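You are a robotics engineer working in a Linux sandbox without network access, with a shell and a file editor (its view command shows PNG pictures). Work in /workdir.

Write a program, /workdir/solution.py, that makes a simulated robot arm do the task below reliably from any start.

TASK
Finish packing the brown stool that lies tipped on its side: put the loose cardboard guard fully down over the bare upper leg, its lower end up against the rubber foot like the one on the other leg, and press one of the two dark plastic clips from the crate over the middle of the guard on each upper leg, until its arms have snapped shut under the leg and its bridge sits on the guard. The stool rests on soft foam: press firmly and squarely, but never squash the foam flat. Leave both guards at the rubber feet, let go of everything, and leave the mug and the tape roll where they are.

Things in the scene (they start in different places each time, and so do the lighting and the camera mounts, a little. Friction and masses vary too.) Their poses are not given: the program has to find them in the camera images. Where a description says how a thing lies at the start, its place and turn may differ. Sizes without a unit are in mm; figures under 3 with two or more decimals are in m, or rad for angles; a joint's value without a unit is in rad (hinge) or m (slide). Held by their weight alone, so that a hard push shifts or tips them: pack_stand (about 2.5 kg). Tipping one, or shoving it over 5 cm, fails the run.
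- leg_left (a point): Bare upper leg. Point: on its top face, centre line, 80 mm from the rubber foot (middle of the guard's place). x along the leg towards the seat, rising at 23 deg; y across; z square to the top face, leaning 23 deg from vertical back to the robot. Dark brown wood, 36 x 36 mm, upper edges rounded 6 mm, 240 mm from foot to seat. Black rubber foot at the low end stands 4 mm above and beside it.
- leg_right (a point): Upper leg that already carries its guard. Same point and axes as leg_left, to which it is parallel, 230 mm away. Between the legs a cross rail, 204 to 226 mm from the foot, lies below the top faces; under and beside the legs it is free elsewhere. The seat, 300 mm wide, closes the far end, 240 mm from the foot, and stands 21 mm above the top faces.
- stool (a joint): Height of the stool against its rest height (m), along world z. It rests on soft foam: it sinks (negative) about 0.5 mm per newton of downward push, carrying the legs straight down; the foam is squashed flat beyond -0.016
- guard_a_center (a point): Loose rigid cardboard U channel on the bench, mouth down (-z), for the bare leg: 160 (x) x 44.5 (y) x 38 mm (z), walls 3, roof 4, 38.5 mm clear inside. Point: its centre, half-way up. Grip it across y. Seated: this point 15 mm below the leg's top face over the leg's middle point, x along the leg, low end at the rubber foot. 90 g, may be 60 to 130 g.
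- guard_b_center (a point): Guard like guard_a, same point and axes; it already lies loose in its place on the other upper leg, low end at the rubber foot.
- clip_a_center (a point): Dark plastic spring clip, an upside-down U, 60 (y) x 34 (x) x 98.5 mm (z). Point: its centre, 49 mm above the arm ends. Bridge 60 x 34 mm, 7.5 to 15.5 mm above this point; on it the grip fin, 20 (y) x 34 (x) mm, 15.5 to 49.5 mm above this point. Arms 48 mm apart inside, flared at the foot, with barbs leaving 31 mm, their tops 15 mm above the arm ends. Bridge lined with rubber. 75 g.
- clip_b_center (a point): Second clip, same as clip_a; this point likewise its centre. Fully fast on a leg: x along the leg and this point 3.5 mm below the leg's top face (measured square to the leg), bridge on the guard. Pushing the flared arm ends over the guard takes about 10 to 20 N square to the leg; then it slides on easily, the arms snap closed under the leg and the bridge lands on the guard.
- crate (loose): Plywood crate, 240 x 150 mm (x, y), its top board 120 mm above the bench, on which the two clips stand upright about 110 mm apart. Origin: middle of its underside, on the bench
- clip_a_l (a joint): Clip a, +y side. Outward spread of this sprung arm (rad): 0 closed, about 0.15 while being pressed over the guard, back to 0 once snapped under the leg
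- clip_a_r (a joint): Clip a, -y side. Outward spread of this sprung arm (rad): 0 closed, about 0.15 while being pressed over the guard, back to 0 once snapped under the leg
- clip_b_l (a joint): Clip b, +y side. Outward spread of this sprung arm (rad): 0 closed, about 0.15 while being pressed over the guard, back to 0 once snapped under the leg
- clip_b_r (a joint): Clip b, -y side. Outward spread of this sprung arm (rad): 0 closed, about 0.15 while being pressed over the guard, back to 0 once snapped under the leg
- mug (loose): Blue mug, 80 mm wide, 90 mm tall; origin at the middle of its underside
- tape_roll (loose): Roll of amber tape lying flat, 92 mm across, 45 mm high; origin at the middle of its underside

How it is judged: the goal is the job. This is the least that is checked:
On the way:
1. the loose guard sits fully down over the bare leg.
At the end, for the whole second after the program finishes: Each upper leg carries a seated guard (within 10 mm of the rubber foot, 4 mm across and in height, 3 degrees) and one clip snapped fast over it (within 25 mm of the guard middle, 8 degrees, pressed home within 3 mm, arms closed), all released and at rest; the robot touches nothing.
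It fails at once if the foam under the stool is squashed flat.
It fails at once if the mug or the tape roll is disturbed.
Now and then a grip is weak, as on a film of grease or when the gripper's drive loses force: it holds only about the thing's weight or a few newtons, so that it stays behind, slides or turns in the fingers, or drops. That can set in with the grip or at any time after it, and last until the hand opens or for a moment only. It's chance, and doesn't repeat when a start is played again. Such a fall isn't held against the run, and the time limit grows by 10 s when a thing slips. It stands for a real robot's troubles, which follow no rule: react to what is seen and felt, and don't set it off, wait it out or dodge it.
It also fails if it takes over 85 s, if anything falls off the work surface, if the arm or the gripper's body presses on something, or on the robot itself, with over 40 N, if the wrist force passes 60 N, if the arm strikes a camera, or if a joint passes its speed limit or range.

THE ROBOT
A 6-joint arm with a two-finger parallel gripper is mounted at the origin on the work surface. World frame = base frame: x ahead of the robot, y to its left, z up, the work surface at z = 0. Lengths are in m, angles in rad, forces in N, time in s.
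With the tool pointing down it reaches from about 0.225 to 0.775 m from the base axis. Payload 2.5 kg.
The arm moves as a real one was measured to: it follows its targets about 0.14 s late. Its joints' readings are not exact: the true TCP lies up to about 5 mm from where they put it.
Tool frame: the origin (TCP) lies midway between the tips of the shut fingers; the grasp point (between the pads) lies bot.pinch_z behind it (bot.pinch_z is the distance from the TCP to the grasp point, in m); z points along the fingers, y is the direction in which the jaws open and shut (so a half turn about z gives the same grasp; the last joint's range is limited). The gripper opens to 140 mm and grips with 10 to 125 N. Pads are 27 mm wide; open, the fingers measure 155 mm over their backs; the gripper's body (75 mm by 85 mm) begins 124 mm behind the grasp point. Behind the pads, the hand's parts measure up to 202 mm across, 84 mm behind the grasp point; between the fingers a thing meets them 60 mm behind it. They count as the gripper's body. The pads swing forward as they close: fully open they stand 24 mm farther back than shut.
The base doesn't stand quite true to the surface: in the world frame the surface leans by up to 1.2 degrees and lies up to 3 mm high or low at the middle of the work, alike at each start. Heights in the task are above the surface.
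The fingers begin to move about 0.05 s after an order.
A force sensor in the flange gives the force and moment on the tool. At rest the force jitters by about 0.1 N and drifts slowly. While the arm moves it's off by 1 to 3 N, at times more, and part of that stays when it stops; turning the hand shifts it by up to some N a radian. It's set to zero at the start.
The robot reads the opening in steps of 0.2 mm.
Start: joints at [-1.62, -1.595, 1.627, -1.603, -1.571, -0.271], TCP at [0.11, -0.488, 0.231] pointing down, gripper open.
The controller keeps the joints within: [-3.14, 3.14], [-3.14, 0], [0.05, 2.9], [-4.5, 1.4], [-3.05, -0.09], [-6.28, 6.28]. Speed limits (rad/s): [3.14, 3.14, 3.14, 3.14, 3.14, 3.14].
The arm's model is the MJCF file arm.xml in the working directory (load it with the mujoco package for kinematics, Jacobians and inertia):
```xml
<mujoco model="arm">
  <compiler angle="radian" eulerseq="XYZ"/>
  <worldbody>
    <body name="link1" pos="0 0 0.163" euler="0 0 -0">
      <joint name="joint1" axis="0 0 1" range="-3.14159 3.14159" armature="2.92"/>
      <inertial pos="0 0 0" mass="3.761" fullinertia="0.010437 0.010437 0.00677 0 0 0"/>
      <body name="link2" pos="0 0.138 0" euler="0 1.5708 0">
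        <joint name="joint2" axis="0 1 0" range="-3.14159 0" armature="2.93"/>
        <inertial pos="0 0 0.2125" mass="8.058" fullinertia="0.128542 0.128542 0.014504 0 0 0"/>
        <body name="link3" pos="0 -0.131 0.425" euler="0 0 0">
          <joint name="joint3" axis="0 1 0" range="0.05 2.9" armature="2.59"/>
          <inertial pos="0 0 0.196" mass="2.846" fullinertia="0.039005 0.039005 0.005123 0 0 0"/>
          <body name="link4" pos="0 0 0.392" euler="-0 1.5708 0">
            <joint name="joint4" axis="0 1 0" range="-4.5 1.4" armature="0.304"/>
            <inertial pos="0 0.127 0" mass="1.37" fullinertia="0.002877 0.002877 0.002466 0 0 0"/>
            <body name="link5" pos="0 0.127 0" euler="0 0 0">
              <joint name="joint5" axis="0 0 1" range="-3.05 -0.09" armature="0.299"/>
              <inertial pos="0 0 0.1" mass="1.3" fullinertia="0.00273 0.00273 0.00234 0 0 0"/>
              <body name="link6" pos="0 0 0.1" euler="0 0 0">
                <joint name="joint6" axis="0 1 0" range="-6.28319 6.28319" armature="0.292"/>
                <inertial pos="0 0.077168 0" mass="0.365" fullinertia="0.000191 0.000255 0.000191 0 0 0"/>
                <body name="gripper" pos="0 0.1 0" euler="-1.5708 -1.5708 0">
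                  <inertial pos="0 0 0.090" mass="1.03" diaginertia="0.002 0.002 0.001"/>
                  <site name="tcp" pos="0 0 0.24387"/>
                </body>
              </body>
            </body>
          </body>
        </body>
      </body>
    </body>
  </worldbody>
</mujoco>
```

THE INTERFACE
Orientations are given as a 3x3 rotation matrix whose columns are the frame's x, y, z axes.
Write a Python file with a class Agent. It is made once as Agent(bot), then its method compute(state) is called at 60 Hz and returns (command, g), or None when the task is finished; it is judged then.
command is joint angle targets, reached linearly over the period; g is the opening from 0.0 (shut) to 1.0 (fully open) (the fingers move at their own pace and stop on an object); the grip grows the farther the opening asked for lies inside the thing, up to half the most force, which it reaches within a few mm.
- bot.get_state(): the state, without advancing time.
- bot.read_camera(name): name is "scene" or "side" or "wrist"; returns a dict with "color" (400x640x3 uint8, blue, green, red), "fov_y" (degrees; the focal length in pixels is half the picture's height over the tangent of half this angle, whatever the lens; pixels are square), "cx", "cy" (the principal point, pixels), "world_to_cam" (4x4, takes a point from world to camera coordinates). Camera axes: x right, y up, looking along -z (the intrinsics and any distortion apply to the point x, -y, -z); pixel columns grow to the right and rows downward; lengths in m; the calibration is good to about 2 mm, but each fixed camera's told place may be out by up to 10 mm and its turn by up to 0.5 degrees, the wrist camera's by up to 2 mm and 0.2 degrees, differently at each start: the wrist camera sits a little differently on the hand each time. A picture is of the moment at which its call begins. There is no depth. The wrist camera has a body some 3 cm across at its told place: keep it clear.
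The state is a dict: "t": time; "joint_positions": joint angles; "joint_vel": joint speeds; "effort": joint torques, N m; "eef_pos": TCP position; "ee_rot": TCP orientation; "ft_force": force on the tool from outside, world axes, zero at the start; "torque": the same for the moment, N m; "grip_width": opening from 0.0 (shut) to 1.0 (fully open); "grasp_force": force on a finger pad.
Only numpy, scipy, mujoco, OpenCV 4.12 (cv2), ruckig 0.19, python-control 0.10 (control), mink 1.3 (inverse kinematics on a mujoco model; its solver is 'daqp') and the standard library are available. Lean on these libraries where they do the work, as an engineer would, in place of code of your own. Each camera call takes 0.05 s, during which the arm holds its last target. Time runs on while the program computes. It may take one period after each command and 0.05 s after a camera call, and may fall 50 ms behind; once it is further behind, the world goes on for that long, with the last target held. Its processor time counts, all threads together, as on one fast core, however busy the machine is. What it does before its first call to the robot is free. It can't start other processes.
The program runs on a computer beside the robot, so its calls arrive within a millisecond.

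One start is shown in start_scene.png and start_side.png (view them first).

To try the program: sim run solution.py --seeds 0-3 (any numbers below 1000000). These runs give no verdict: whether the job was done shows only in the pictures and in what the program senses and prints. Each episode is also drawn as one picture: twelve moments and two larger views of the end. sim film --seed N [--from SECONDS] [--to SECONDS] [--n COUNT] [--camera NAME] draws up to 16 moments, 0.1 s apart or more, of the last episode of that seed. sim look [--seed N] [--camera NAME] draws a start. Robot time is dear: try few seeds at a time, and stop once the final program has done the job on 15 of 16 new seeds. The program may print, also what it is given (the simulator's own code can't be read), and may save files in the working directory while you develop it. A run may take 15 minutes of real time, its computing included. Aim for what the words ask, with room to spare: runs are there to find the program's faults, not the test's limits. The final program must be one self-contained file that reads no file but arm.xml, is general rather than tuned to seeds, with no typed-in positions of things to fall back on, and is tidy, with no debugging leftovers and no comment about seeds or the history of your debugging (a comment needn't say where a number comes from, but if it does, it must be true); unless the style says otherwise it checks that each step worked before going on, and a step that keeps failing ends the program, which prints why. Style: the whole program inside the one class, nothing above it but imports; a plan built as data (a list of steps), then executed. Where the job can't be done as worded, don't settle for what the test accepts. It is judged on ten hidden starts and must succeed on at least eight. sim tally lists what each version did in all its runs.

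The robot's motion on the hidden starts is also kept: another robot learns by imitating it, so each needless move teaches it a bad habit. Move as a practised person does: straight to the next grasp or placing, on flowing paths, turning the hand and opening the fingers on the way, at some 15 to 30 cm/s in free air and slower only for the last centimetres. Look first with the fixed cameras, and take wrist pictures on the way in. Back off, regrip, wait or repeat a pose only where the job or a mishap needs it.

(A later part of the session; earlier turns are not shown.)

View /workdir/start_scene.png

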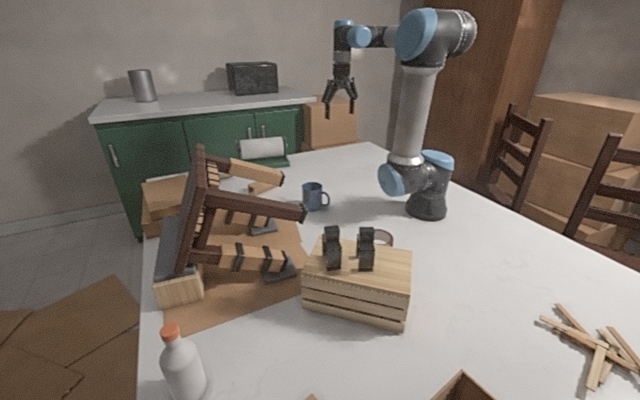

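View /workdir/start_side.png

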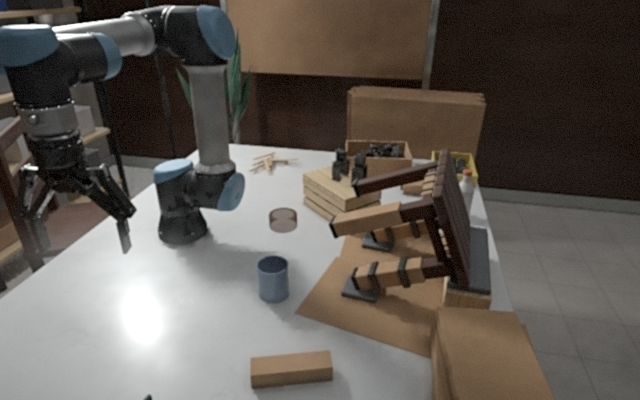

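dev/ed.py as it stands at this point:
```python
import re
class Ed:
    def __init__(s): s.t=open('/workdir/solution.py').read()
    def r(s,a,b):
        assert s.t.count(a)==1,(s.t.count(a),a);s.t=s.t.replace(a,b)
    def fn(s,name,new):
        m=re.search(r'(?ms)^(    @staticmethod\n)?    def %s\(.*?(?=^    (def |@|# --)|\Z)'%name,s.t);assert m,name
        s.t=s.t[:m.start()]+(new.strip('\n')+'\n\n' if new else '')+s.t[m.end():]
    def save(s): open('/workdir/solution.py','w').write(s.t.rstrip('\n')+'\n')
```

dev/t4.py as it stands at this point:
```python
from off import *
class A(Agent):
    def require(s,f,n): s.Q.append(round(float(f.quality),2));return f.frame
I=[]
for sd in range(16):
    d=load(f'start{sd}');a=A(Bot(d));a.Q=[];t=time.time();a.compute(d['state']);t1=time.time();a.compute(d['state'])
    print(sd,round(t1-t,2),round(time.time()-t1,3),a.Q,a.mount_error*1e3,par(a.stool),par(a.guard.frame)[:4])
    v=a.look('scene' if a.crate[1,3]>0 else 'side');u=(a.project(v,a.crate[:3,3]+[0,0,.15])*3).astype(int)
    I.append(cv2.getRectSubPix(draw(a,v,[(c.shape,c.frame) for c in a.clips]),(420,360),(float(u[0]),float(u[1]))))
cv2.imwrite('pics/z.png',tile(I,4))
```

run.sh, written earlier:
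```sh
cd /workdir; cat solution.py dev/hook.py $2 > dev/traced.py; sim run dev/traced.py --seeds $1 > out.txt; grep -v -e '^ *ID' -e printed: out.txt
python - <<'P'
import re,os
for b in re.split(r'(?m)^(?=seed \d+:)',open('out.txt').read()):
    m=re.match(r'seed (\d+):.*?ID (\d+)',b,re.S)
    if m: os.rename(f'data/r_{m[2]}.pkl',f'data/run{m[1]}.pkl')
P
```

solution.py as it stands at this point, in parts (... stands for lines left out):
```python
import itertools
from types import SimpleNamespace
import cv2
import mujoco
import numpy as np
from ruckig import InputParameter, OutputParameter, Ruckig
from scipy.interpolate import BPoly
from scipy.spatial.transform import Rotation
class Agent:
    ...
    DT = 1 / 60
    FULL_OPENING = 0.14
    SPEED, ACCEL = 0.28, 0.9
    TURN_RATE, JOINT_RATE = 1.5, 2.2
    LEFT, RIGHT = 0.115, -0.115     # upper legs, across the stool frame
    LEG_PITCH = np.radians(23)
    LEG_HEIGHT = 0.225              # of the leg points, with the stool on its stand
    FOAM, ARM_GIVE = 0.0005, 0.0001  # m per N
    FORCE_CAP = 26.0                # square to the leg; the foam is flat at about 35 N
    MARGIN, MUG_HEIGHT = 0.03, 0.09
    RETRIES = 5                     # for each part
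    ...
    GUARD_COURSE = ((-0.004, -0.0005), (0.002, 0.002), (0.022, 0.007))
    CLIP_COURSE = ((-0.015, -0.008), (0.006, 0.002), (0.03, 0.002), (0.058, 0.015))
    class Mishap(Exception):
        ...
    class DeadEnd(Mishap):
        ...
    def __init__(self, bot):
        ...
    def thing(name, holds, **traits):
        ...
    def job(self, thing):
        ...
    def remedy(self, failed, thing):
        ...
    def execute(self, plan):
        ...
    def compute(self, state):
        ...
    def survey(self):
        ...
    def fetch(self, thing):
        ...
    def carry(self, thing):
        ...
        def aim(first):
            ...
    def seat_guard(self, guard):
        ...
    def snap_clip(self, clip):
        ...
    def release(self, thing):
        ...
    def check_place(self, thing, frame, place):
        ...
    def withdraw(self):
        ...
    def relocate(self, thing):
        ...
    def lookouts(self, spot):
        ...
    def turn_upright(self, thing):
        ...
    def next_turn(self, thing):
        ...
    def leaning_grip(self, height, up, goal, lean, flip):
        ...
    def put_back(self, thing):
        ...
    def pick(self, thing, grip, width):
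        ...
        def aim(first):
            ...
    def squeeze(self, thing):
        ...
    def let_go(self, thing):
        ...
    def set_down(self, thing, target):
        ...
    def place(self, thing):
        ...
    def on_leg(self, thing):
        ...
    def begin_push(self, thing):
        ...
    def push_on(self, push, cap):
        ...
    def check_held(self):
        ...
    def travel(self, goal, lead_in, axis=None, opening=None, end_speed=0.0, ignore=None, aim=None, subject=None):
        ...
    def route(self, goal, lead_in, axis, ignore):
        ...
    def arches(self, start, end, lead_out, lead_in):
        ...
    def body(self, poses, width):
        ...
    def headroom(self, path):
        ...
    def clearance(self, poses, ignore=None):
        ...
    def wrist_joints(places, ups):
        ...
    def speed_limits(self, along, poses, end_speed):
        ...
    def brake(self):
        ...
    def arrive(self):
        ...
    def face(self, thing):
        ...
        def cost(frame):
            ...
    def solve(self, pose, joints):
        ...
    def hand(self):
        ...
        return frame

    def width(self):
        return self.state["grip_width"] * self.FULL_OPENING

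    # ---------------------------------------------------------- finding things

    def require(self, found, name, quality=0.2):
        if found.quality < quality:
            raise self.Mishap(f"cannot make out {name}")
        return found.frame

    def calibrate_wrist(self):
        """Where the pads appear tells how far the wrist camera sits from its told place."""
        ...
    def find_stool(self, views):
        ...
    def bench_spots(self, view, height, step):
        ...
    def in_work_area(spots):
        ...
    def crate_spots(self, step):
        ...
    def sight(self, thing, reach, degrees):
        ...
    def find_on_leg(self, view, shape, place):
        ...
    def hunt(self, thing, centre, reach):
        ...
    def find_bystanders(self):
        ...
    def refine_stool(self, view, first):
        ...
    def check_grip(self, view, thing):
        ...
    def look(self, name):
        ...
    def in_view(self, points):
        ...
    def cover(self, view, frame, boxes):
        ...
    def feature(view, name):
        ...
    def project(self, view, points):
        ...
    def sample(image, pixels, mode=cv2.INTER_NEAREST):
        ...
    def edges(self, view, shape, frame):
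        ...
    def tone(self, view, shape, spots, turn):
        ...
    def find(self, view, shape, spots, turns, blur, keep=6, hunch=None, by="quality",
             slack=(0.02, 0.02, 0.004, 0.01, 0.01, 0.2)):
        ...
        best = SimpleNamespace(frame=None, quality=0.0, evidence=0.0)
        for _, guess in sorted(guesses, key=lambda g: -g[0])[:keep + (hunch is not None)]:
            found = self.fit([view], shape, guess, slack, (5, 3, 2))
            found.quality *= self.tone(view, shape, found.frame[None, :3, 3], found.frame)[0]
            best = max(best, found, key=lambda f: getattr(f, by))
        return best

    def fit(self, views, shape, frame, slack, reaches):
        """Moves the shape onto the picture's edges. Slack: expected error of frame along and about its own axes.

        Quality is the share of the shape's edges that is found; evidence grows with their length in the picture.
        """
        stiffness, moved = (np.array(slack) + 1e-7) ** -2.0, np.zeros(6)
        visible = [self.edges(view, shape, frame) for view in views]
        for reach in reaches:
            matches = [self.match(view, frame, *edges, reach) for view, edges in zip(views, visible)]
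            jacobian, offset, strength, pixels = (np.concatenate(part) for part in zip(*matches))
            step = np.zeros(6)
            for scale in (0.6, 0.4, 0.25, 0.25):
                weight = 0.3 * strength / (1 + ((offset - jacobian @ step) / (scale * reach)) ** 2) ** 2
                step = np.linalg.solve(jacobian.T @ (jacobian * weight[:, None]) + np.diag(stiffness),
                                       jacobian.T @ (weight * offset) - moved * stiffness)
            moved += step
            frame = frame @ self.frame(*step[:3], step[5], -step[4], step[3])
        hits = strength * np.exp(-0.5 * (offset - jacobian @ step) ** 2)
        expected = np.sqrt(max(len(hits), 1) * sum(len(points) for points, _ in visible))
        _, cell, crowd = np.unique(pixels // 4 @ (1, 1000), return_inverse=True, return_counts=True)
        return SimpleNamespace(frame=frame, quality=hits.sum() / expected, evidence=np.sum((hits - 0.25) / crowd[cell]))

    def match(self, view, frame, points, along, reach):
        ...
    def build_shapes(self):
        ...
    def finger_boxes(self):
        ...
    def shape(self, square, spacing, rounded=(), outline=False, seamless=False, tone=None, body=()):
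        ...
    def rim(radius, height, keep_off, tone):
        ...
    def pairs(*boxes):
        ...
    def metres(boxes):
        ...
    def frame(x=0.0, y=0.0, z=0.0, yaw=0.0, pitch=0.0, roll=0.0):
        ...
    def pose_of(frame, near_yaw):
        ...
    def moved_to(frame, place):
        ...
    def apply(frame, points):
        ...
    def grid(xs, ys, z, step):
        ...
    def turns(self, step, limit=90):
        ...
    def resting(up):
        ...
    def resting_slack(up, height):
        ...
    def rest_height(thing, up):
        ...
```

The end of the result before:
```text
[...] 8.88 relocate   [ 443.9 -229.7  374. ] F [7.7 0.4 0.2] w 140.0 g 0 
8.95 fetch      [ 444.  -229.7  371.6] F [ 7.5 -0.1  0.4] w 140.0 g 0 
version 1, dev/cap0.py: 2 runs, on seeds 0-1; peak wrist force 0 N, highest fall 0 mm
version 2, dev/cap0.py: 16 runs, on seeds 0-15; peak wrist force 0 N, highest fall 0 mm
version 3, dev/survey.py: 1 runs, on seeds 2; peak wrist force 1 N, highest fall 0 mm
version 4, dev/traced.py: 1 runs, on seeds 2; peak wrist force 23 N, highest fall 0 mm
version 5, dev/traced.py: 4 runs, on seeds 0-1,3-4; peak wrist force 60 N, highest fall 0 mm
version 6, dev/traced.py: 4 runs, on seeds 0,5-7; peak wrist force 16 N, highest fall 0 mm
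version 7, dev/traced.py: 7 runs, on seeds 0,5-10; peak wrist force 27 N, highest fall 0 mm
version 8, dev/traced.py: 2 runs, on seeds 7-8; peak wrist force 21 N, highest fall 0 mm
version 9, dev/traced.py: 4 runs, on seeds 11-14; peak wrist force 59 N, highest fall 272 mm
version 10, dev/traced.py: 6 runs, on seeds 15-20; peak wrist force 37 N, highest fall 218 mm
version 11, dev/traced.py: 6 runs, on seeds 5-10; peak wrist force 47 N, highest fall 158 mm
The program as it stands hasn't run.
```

```bash
cd /workdir && awk '/^seed 8/,/^seed 10/' out.txt | cut -c1-260; cat dev/show.py
```

```text
seed 8: ran (23.05 s, 2.32 s of it while the program computed)
  peaks (forces smoothed over 0.04 s; joint_speed as a share of its limit): {'wrist_N': 47.35, 'joint_speed': 0.4}
  printed:
    INJECT (0, 'seat_guard', 0.5)
    0.82 stool [588.0, -28.8, 221.3, 4.5, 23.0, 1.2] mount [-0.5 -0.4  0. ]
    4.11   WEAK carry
    4.3 s: carry failed: the guard is no longer in the fingers.
    4.64   HUNT shot 5 [ 0.532 -0.275] 0.06 q0.55 (array([ 531., -275.,   17.]), array([-0., -0.,  1.])) [0.55, 0.37, 0.31] []
    6.36   WEAK carry
    6.5 s: carry failed: the guard is no longer in the fingers.
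    6.86   HUNT shot 8 [ 0.531 -0.275] 0.06 q0.32 (array([ 550., -267.,   18.]), array([-0., -0.,  1.])) [0.41, 0.31, 0.37] []
    8.95   HUNT shot 9 [ 0.531 -0.275] 0.36 q0.70 (array([ 529., -274.,   18.]), array([-0., -0.,  1.])) [0.7, 0.54, 0.57, 0.51] []
    16.08   WEAK seat_guard
    16.18 seat_guard dur 0.7 Fmax [1.1 1.5 0.9] gap end 18.5 min 18.5 xy [-0. -0.]
    16.2 s: seat_guard failed: the guard sticks 19 mm above its place.
    ID 4046520
    19.4 s: put_back failed: the hand bumped into something.
    20.5 s: put_back failed: the hand bumped into something.
    21.6 s: put_back failed: the hand bumped into something.
    Giving up: the stool is not fully packed.
    ID 4046520
seed 9: ran (32.41 s, 0.76 s of it while the program computed)
  peaks (forces smoothed over 0.04 s; joint_speed as a share of its limit): {'wrist_N': 23.2, 'joint_speed': 0.61}
  printed:
    INJECT (1, 'snap_clip', 0.85)
    0.82 stool [578.4, 53.8, 223.2, 4.0, 22.7, 1.9] mount [ 0.3 -1.9  0. ]
    3.54   WEAK carry
    6.51   GRIP [-0.2, 0.0, -0.3, 0.0, 1.5, 0.0] [0.63, 0.66]
    8.49 seat_guard dur 1.6 Fmax [2.9 1.9 6. ] gap end -1.4 min -2.0 xy [-3. -0.]
    8.68   placed guard [-1.1, -0.1, -1.5, 0.3, -0.0, -0.0] q0.76
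    14.39   WEAK snap_clip
    14.49 snap_clip dur 1.0 Fmax [ 1.9  1.7 10.6] gap end 12.6 min 12.6 xy [0. 0.]
    14.5 s: snap_clip failed: the first clip sticks 13 mm above its place.
    20.76 snap_clip dur 4.5 Fmax [ 3.6  3.1 23.8] gap end 14.9 min 14.7 xy [-12.   -1.9]
    20.8 s: snap_clip failed: the first clip sticks 15 mm above its place.
    22.99 snap_clip dur 0.5 Fmax [ 1.5  0.8 15.3] gap end -1.4 min -1.7 xy [-10.1  -0.9]
    23.18   placed first clip [-11.3, -0.8, -0.1, -0.1, 0.1, 0.0] q0.62
    23.18   placed guard [4.2, -0.1, -1.1, -0.7, 0.1, -0.0] q0.64
    29.96 snap_clip dur 1.7 Fmax [ 3.3  2.1 15.7] gap end 0.5 min -0.5 xy [-0.4  0. ]
    30.14   placed second clip [-1.7, -0.2, 0.3, 0.0, 0.0, 0.0] q0.69
    30.14   placed guard [-0.4, -0.2, -0.1, 0.1, -0.1, -0.0] q0.69
    Done: both upper legs carry a guard and a clip.
    ID 4176796
seed 10: ran (30.47 s, 0.82 s of it while the program computed)
seed 8 drawn, picture: /workdir/pics/film_53_8.png
seed 9 drawn, picture: /workdir/pics/film_53_9.png
seed 10 drawn, picture: /workdir/pics/film_53_10.png
from off import *
def mk(c):
    a=mk.a;a.bot=Bot({'state':c['state'],c['name']:c});a.mount_error=c['mount'];return a,a.look(c['name'])
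mk.a=Agent(None)
def sh(a,n): return a.stool_shapes[int(n[-1])] if n.startswith('stool') else getattr(a,n)
if __name__=='__main__':
    R=load('run'+sys.argv[1]);I=[];sel=eval(sys.argv[2]) if len(sys.argv)>2 else range(3,len(R['shots']))
    for i in sel:
        c=R['shots'][i];a,v=mk(c)
        for n,T,q,k in c['fits']: print(i,c['step'],round(c['state']['t'],2),n,k,round(q,2),par(T),par(np.linalg.inv(a.hand())@T) if 'stool' not in n else '')
        k=1 if len(sel)>6 else 1.5 if len(sel)>2 else 3
        im=draw(a,v,[(sh(a,n),T) for n,T in {f[0]:f[1] for f in c['fits']}.items()],k);cv2.putText(im,f"{i} {c['step']}",(5,20),0,.7,(0,255,255),2);I.append(im)
    cv2.imwrite('pics/z.png',tile(I,3 if k==1 else 2 if k<2 else 1))
```

```bash
cd /workdir/dev && cat > e30.py <<'P'
from ed import *
e=Ed()
e.fn('remedy','''
    def remedy(self, failed, thing):
        """The steps that take the place of a thing's remaining ones after a mishap."""
        if not self.held:
            steps = [self.relocate, self.turn_upright]
        elif thing is not self.guard and self.on_leg(thing):
            steps = [self.let_go]
        else:
            steps = [self.put_back, self.withdraw, self.turn_upright]
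            if failed in (self.seat_guard, self.snap_clip):
                thing.jams += 1
                if thing.jams == 1:
                    return [(self.withdraw, thing)] + self.job(thing)[1:]
                steps.insert(0, self.withdraw)
        return [(step, thing) for step in steps] + self.job(thing)
''')
e.r("leg=None, fitted=False, failures=0, **traits)","leg=None, fitted=False, failures=0, jams=0, **traits)")
e.r("def withdraw(self):","def withdraw(self, thing=None):")
e.r("@ self.frame(*self.pose), lead_in=0.0)","@ self.frame(*self.pose), lead_in=0.0, ignore=thing)")
e.r("""            yield from self.withdraw()
""","""            yield from self.withdraw(thing)
""")
e.r("while push.gap > 0.009 or push.force[2] < 13.0:","while push.gap > 0.022 or push.force[2] < np.interp(push.gap, (0.009, 0.018), (13.0, 21.0)):")
e.save()
P
python e30.py && bash run.sh 8,17,18 dev/drop.py | cut -c1-230
```

```text
seed 8: ran (27.04 s, 0.78 s of it while the program computed)
  peaks (forces smoothed over 0.04 s; joint_speed as a share of its limit): {'wrist_N': 13.62, 'joint_speed': 0.48}
    INJECT (0, 'seat_guard', 0.5)
    0.82 stool [588.0, -28.8, 221.3, 4.5, 23.0, 1.2] mount [-0.5 -0.4  0. ]
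    7.44   WEAK seat_guard
    7.54 seat_guard dur 0.7 Fmax [0.9 3.6 2.3] gap end 19.7 min 19.7 xy [ 0.  -0.1]
    7.5 s: seat_guard failed: the guard sticks 20 mm above its place.
    8.57   GRIP [6.0, 0.0, 9.0, 0.0, 0.3, 0.0] [0.26, 0.63]
    8.72   GRIP [6.1, 0.0, 9.2, 0.0, 0.2, 0.0] [0.65, 0.65]
    10.64 seat_guard dur 1.5 Fmax [4.5 1.8 4.7] gap end 0.8 min -0.1 xy [-3.2  0. ]
    10.82   placed guard [-0.4, -0.1, 0.3, 0.2, -0.2, -0.0] q0.84
    13.81   WEAK carry
    17.63 snap_clip dur 1.7 Fmax [ 2.1  2.1 14.1] gap end -1.1 min -2.2 xy [0. 0.]
    17.82   placed first clip [-1.7, -0.1, 1.2, -0.1, 0.2, 0.0] q0.64
    17.82   placed guard [0.2, 0.2, 0.1, -0.0, -0.0, -0.0] q0.72
    24.58 snap_clip dur 1.6 Fmax [ 2.4  2.2 14.8] gap end 3.2 min 2.2 xy [-0.  0.]
    24.77   placed second clip [-1.2, -0.5, 0.5, 0.2, 0.0, 0.0] q0.71
    24.77   placed guard [0.4, 0.1, 0.4, -0.1, -0.2, 0.0] q0.61
    Done: both upper legs carry a guard and a clip.
seed 17: ran (41.28 s, 2.52 s of it while the program computed)
  peaks (forces smoothed over 0.04 s; joint_speed as a share of its limit): {'wrist_N': 21.57, 'joint_speed': 0.61}
    INJECT (1, 'carry', 0.96)
    0.80 stool [475.4, -66.0, 222.3, -2.5, 22.5, 1.2] mount [ 1.2 -0.6  0. ]
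    5.92   WEAK carry
    10.00 seat_guard dur 1.7 Fmax [4.3 1.6 8.5] gap end -1.7 min -3.1 xy [-3.2  0. ]
    10.18   placed guard [-0.1, -0.2, 1.2, 0.1, -0.3, 0.0] q0.79
    13.52   WEAK carry
    14.40   GRIP [11.4, 0.0, 40.0, 0.0, 0.6, 0.0] [0.32, 0.26]
    14.5 s: carry failed: the first clip is no longer in the fingers.
    14.78   HUNT shot 11 [ 0.452 -0.245] 0.06 q0.05 (array([ 488., -198.,   45.]), array([-0., -0.,  1.])) [0.22, 0.25, 0.3, 0.25, 0.25, 0.23, 0.22, 0.26, 0.21, 0.23] []
    15.86   HUNT shot 12 [ 0.452 -0.245] 0.36 q0.52 (array([ 253., -413.,   14.]), array([1., 0., 0.])) [0.22, 0.24, 0.22, 0.2, 0.23, 0.23, 0.23, 0.03, 0.0, 0.12, 0.27, 0.52, 0.17] []
    25.18   HUNT shot 15 [ 0.253 -0.413] 0.06 q0.60 (array([ 254., -411.,   42.]), array([0., 0., 1.])) [0.6, 0.39, 0.21] ['mug', 'tape']
    27.74   WEAK carry
    31.32 snap_clip dur 1.7 Fmax [ 4.   1.4 23.1] gap end 6.8 min 5.4 xy [-2.6 -0. ]
    31.51   placed first clip [-2.5, -0.3, 1.1, 0.1, 0.2, 0.0] q0.69
    31.51   placed guard [0.5, -0.6, 0.6, 0.0, -0.2, 0.0] q0.67
    38.83 snap_clip dur 1.7 Fmax [ 5.4  1.9 22.3] gap end 2.4 min 1.2 xy [-2.  0.]
    39.01   placed second clip [-3.3, -0.1, 0.7, 0.3, 0.2, 0.0] q0.67
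    39.01   placed guard [-0.2, 0.0, -0.5, 0.0, 0.0, -0.0] q0.64
    Done: both upper legs carry a guard and a clip.
seed 18: ran (34.22 s, 2.07 s of it while the program computed)
  peaks (forces smoothed over 0.04 s; joint_speed as a share of its limit): {'wrist_N': 19.39, 'joint_speed': 0.66}
    INJECT (2, 'carry', 0.3)
    0.74 stool [579.1, 69.2, 226.9, -8.0, 23.0, 1.6] mount [-1.2 -1.3  0. ]
    9.69 seat_guard dur 1.5 Fmax [3.1 0.8 5.5] gap end -0.3 min -1.1 xy [-3.  0.]
    9.88   placed guard [-0.6, -0.1, -0.3, 0.1, -0.4, -0.0] q0.80
    17.64 snap_clip dur 1.7 Fmax [ 3.9  2.  19.9] gap end 4.7 min 3.7 xy [-1.2 -0. ]
    17.82   placed first clip [-2.6, -0.1, 0.1, 0.2, 0.0, 0.0] q0.72
    17.82   placed guard [0.5, -1.1, 0.7, 0.1, -0.3, 0.0] q0.74
    21.12   WEAK carry
    21.3 s: carry failed: the second clip is no longer in the fingers.
    21.61   HUNT shot 15 [ 0.4   -0.295] 0.06 q0.32 (array([ 394., -306.,  167.]), array([-0., -0.,  1.])) [0.49, 0.17, 0.36] []
    23.77   HUNT shot 16 [ 0.4   -0.295] 0.36 q0.83 (array([ 395., -307.,  167.]), array([0., 0., 1.])) [0.83, 0.26, 0.28, 0.19, 0.42] []
    31.77 snap_clip dur 1.7 Fmax [ 2.1  1.9 18.9] gap end 1.3 min 0.7 xy [-1.  0.]
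    31.95   placed second clip [-2.3, 0.2, 0.7, -0.3, 0.2, -0.0] q0.67
    31.95   placed guard [0.6, -0.8, 0.6, 0.2, -0.3, 0.0] q0.65
    Done: both upper legs carry a guard and a clip.
seed 8 drawn, picture: /workdir/pics/film_56_8.png
seed 17 drawn, picture: /workdir/pics/film_56_17.png
seed 18 drawn, picture: /workdir/pics/film_56_18.png
3 run
```

```bash
cd /workdir && sed -n 84,118p solution.py; grep -n "push.gap > 0.022" solution.py; python -c "import ast;ast.parse(open('solution.py').read())"; sim tally | tail -3
```

View /workdir/pics/film_56_17.png

```text
        """The steps that take the place of a thing's remaining ones after a mishap."""
        if not self.held:
            steps = [self.relocate, self.turn_upright]
        elif thing is not self.guard and self.on_leg(thing):
            steps = [self.let_go]
        else:
            steps = [self.put_back, self.withdraw, self.turn_upright]
            if failed in (self.seat_guard, self.snap_clip):
                thing.jams += 1
                if thing.jams == 1:
                    return [(self.withdraw, thing)] + self.job(thing)[1:]
                steps.insert(0, self.withdraw)
        return [(step, thing) for step in steps] + self.job(thing)

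    def execute(self, plan):
        while plan:
            step, thing = plan.pop(0)
            try:
                yield from step(thing) if thing else step()
            except self.Mishap as why:
                print(f"{self.state['t']:.1f} s: {step.__name__} failed: {why}.")
                yield from self.brake()
                if isinstance(why, self.DeadEnd) or thing is None or thing.failures == self.RETRIES:
                    print("Giving up: the stool is not fully packed.")
                    return
                thing.failures += 1
                plan = self.remedy(step, thing) + [later for later in plan if later[1] is not thing]
        print("Done: both upper legs carry a guard and a clip.")

    def compute(self, state):
        self.state = state
        self.forces = self.forces[-14:] + [np.array(state["ft_force"])]
        if self.pose is None:
            self.joints = np.array(state["joint_positions"])
            self.pose = self.pose_of(self.hand(), 0.0)
192:        while push.gap > 0.022 or push.force[2] < np.interp(push.gap, (0.009, 0.018), (13.0, 21.0)):
version 11, dev/traced.py: 6 runs, on seeds 5-10; peak wrist force 47 N, highest fall 158 mm
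version 12, dev/traced.py: 3 runs, on seeds 8,17-18; peak wrist force 22 N, highest fall 211 mm
The program as it stands hasn't run.
```

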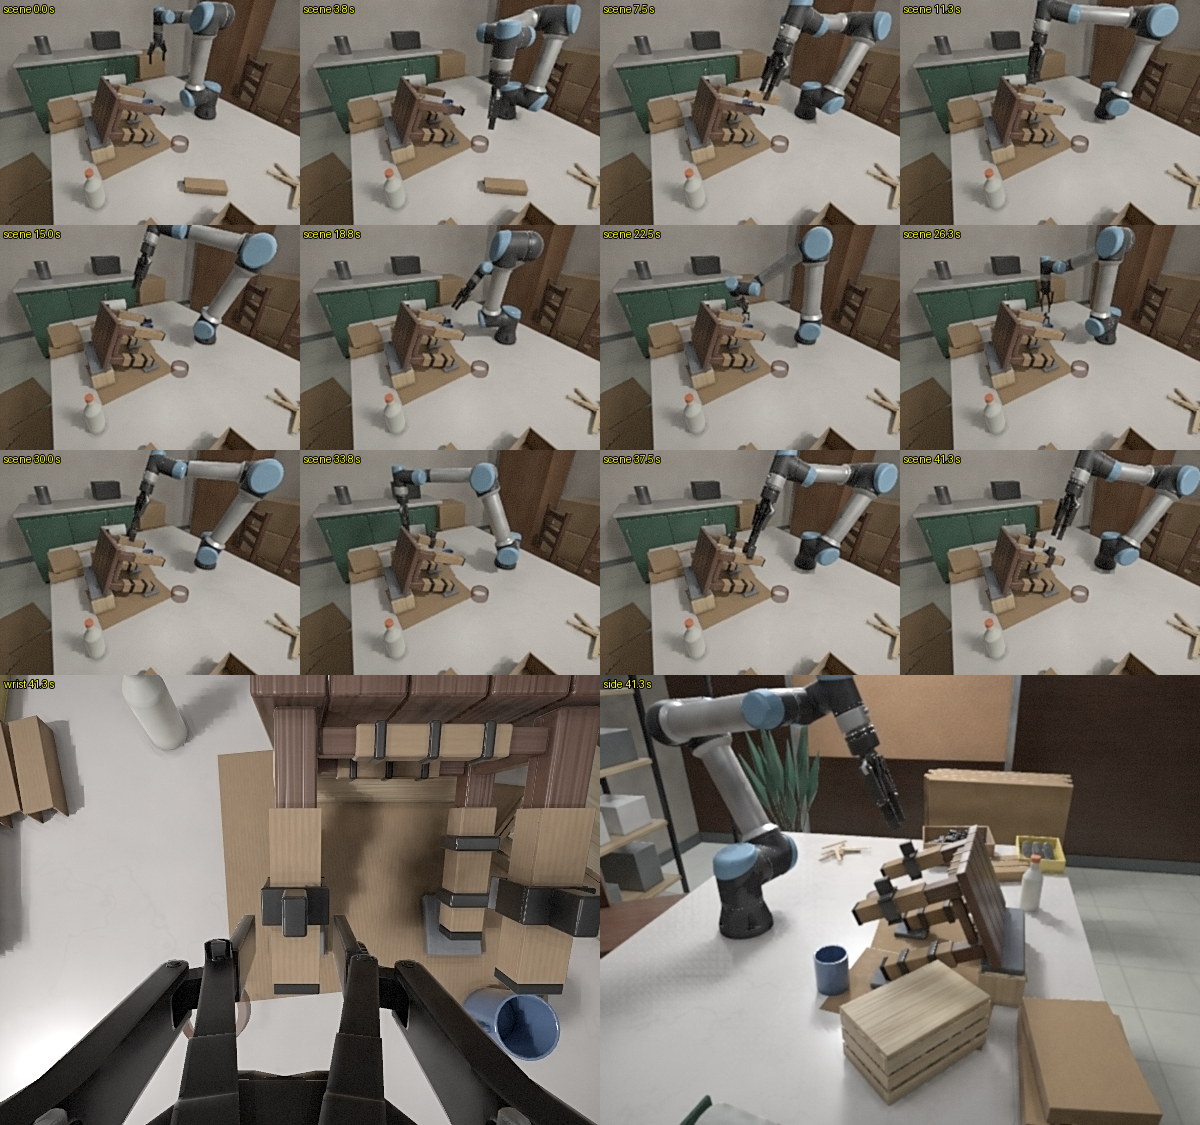

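```bash
cd /workdir && awk 'length>120{print FILENAME":"FNR": "length": "$0}' solution.py; grep -n "self.fit(\|self.require(" solution.py | cut -c1-170; python - <<'P'
import ast,re
s=open('solution.py').read()
t=ast.parse(s)
print([type(n).__name__ for n in t.body])
for n in ast.walk(t):
    if isinstance(n,ast.FunctionDef) and len(re.findall(r'\b%s\b'%n.name,s))<2: print('unused',n.name)
for c in re.findall(r'\b[A-Z_]{3,}\b',s):
    if len(re.findall(r'\b%s\b'%c,s))<2: print('once',c)
P
```

```text
solution.py:205: 121:         thing.frame = self.require(self.find_on_leg(view, thing.worn, self.place(thing)), f"the {thing.name} on its leg")
solution.py:375: 133:         return np.all(np.abs(offset[:3, 3]) < (0.05, 0.006, thing.half + 0.005)) and abs(offset[0, 0]) > 0.99 and offset[2, 2] > 0.98
solution.py:425: 121:             if self.state["t"] > began + 0.6 and np.linalg.norm(np.mean(self.forces[-3:], axis=0) - self.forces[0]) > 13:
solution.py:469: 121:             if np.all(room > np.minimum(0.4 * wanted, max(at_ends, 0.007)) - 0.003) and (best is None or cost < best[0]):
solution.py:530: 121:         """Centres of the three wrist joints, and how far the arm is from stretched or folded (lengths as in arm.xml)."""
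solution.py:731: 127:             found = self.fit([view], thing.shape, hand @ self.frame(x=-x, z=-thing.grip_z), (0.004, 0.001, 0, 0, 0, 0), (4, 2))
solution.py:818: 121:         """Scores the shape's edges at every spot and turn, fits the best few and the hunch, and returns the best fit."""
solution.py:821: 122:             nearby = cv2.dilate(cv2.blur(self.feature(view, shape.tone) * view.free, (7, 7)), np.ones((61, 61), np.uint8))
solution.py:822: 128:             spots = spots[self.sample(nearby, self.project(view, spots[:, None] + (0, 0, shape.body[:, 2].mean())))[:, 0] > 0.6]
solution.py:881: 121:         profile = sum(self.sample(view.image, line + k * tangent[:, None], cv2.INTER_LINEAR) for k in (-1.5, 0, 1.5)) / 3
solution.py:899: 125:         square = self.pairs((-91.5, -80, 94, 136, -40, 4), (-80, 84, 93, 137, -192, -152), (-91.5, -80, 93, 137, -192, -152))
solution.py:909: 122:         self.channel_shape = self.shape([(-80, 80, -22.25, 22.25, 15, 19)] + self.pairs((-80, 80, 19.25, 22.25, -19, 15)),
solution.py:913: 122:         arms = self.pairs((-14, 14, 24.6, 27.7, -44, 7.5), (-14, 14, 24.6, 30.8, -48, -44), (-14, 14, 17, 24.6, -39, -34))
144:        self.crate = self.require(crates[side], "the crate")
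147:        self.guard.frame = self.require(found, "the guard")
150:            clip.frame = self.require(self.find(views[side], clip.shape, spots, self.turns(12), 1.0), "a clip")
205:        thing.frame = self.require(self.find_on_leg(view, thing.worn, self.place(thing)), f"the {thing.name} on its leg")
210:            under = self.require(self.find_on_leg(view, self.guard_shape, place), "the guard under the clip")
612:        fits = [self.fit([view], shape, hand @ self.frame(x, y), (0.003, 0.003, 0.001, 0, 0, 0), (5, 3, 2))
622:        frames = [self.require(self.find(v, self.stool_shapes[0], spots, turns, 3.0, keep=3,
650:        thing.frame = self.require(found, f"the {thing.name}")
712:        self.stool = self.require(found, "the stool")
718:        found = self.fit([view], thing.shape, expected, slack, (6, 3, 2))
731:            found = self.fit([view], thing.shape, hand @ self.frame(x=-x, z=-thing.grip_z), (0.004, 0.001, 0, 0, 0, 0), (4, 2))
845:            found = self.fit([view], shape, guess, slack, (5, 3, 2))
['Import', 'ImportFrom', 'Import', 'Import', 'Import', 'ImportFrom', 'ImportFrom', 'ImportFrom', 'ClassDef']
unused __init__
unused compute
once TCP
once INTER_LINEAR
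```

```bash
cd /workdir/dev && OMP_NUM_THREADS=1 python t4.py > t4_before.txt 2>&1; cp ../solution.py sol_v12.py; cat > e31.py <<'P'
from ed import *
e=Ed()
e.r('''        thing.frame = self.require(self.find_on_leg(view, thing.worn, self.place(thing)), f"the {thing.name} on its leg")
''','''        found = self.find_on_leg(view, thing.worn, self.place(thing))
        thing.frame = self.require(found, f"the {thing.name} on its leg")
''')
e.r('''        return np.all(np.abs(offset[:3, 3]) < (0.05, 0.006, thing.half + 0.005)) and abs(offset[0, 0]) > 0.99 and offset[2, 2] > 0.98
''','''        near = np.all(np.abs(offset[:3, 3]) < (0.05, 0.006, thing.half + 0.005))
        return near and abs(offset[0, 0]) > 0.99 and offset[2, 2] > 0.98
''')
e.r('''            if self.state["t"] > began + 0.6 and np.linalg.norm(np.mean(self.forces[-3:], axis=0) - self.forces[0]) > 13:
''','''            jolt = np.linalg.norm(np.mean(self.forces[-3:], axis=0) - self.forces[0])
            if self.state["t"] > began + 0.6 and jolt > 13:
''')
e.r('''            if np.all(room > np.minimum(0.4 * wanted, max(at_ends, 0.007)) - 0.003) and (best is None or cost < best[0]):
''','''            clear = np.all(room > np.minimum(0.4 * wanted, max(at_ends, 0.007)) - 0.003)
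            if clear and (best is None or cost < best[0]):
''')
e.r('"""Centres of the three wrist joints, and how far the arm is from stretched or folded (lengths as in arm.xml)."""',
    '"""Centres of the wrist joints, and how far the arm is from stretched or folded (lengths as in arm.xml)."""')
e.r('''            found = self.fit([view], thing.shape, hand @ self.frame(x=-x, z=-thing.grip_z), (0.004, 0.001, 0, 0, 0, 0), (4, 2))
''','''            square = hand @ self.frame(x=-x, z=-thing.grip_z)
            found = self.fit([view], thing.shape, square, (0.004, 0.001, 0, 0, 0, 0), (4, 2))
''')
e.r("fits the best few and the hunch, and returns the best fit.","fits the best few and the hunch, and returns the best.")
e.r('''            nearby = cv2.dilate(cv2.blur(self.feature(view, shape.tone) * view.free, (7, 7)), np.ones((61, 61), np.uint8))
            spots = spots[self.sample(nearby, self.project(view, spots[:, None] + (0, 0, shape.body[:, 2].mean())))[:, 0] > 0.6]
''','''            patches = cv2.blur(self.feature(view, shape.tone) * view.free, (7, 7))
            pixels = self.project(view, spots[:, None] + (0, 0, shape.body[:, 2].mean()))
            spots = spots[self.sample(cv2.dilate(patches, np.ones((61, 61), np.uint8)), pixels)[:, 0] > 0.6]
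''')
e.r('''        profile = sum(self.sample(view.image, line + k * tangent[:, None], cv2.INTER_LINEAR) for k in (-1.5, 0, 1.5)) / 3
''','''        profile = sum(self.sample(view.image, line + k * tangent[:, None], cv2.INTER_LINEAR)
                      for k in (-1.5, 0, 1.5)) / 3
''')
e.r("(-80, 84, 93, 137, -192, -152), (-91.5, -80, 93, 137, -192, -152))","(-80, 84, 93, 137, -192, -152),\n                            (-91.5, -80, 93, 137, -192, -152))")
e.r('''        self.channel_shape = self.shape([(-80, 80, -22.25, 22.25, 15, 19)] + self.pairs((-80, 80, 19.25, 22.25, -19, 15)),
                                        4, seamless=True, tone="warm", body=core)
''','''        channel = [(-80, 80, -22.25, 22.25, 15, 19)] + self.pairs((-80, 80, 19.25, 22.25, -19, 15))
        self.channel_shape = self.shape(channel, 4, seamless=True, tone="warm", body=core)
''')
e.r("(-14, 14, 24.6, 30.8, -48, -44), (-14, 14, 17","(-14, 14, 24.6, 30.8, -48, -44),\n                          (-14, 14, 17")
e.t=e.t.replace("self.fit([view],","self.fit(view,")
e.r("def fit(self, views, shape","def fit(self, view, shape")
e.r('''        visible = [self.edges(view, shape, frame) for view in views]
''','''        points, along = self.edges(view, shape, frame)
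''')
e.r('''            matches = [self.match(view, frame, *edges, reach) for view, edges in zip(views, visible)]
            jacobian, offset, strength, pixels = (np.concatenate(part) for part in zip(*matches))
''','''            jacobian, offset, strength, pixels = self.match(view, frame, points, along, reach)
''')
e.r("sum(len(points) for points, _ in visible))","len(points))")
e.r('''def require(self, found, name, quality=0.2):
        if found.quality < quality:''','''def require(self, found, name):
        if found.quality < 0.2:''')
e.save()
P
python e31.py && OMP_NUM_THREADS=1 python t4.py > t4_after.txt 2>&1; head -3 t4_before.txt | cut -c1-250; head -3 t4_after.txt | cut -c1-250; wc -l t4_*.txt; cd ..; awk 'length>120' solution.py; sim run solution.py --seeds 100-103
```

```text
0 0.68 0.02 [0.66, 0.61, 0.45, 0.58, 0.8, 0.76] [-1.0971 -1.5456  0.    ] [475.6   9.1 226.   -9.1  22.2   0.7] [ 601.  -258.5   19.   -61.2]
1 0.62 0.023 [0.65, 0.6, 0.46, 0.65, 0.58, 0.46] [-0.7337  0.2811  0.    ] [624.3  43.7 217.6   7.4  22.9   1.4] [489.7 275.7  18.6  39.1]
2 0.72 0.026 [0.64, 0.69, 0.53, 0.82, 0.66, 0.55] [-1.3754 -1.3122  0.    ] [621.8  77.1 223.   -7.7  22.8   1.6] [ 523.8 -276.2   18.    -4. ]
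0 0.75 0.022 [0.66, 0.61, 0.45, 0.58, 0.8, 0.76] [-1.0971 -1.5456  0.    ] [475.6   9.1 226.   -9.1  22.2   0.7] [ 601.  -258.5   19.   -61.2]
1 0.68 0.021 [0.65, 0.6, 0.46, 0.65, 0.58, 0.46] [-0.7337  0.2811  0.    ] [624.3  43.7 217.6   7.4  22.9   1.4] [489.7 275.7  18.6  39.1]
2 0.68 0.025 [0.64, 0.69, 0.53, 0.82, 0.66, 0.55] [-1.3754 -1.3122  0.    ] [621.8  77.1 223.   -7.7  22.8   1.6] [ 523.8 -276.2   18.    -4. ]
  16 t4_after.txt
  16 t4_before.txt
  32 total
seed 100: ran (23.92 s, 0.57 s of it while the program computed)
  peaks (forces smoothed over 0.04 s; joint_speed as a share of its limit): {'wrist_N': 13.96, 'joint_speed': 0.36}
  printed:
    Done: both upper legs carry a guard and a clip.
seed 101: ran (24.96 s, 0.53 s of it while the program computed)
  peaks (forces smoothed over 0.04 s; joint_speed as a share of its limit): {'wrist_N': 17.21, 'joint_speed': 0.64}
  printed:
    Done: both upper legs carry a guard and a clip.
seed 102: ran (27.12 s, 0.5 s of it while the program computed)
  peaks (forces smoothed over 0.04 s; joint_speed as a share of its limit): {'wrist_N': 14.16, 'joint_speed': 0.53}
  printed:
    Done: both upper legs carry a guard and a clip.
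seed 103: ran (26.46 s, 0.66 s of it while the program computed)
  peaks (forces smoothed over 0.04 s; joint_speed as a share of its limit): {'wrist_N': 14.42, 'joint_speed': 0.62}
  printed:
    Done: both upper legs carry a guard and a clip.
seed 100 drawn, picture: /workdir/pics/film_60_100.png
seed 101 drawn, picture: /workdir/pics/film_60_101.png
seed 102 drawn, picture: /workdir/pics/film_60_102.png
seed 103 drawn, picture: /workdir/pics/film_60_103.png
4 run
```

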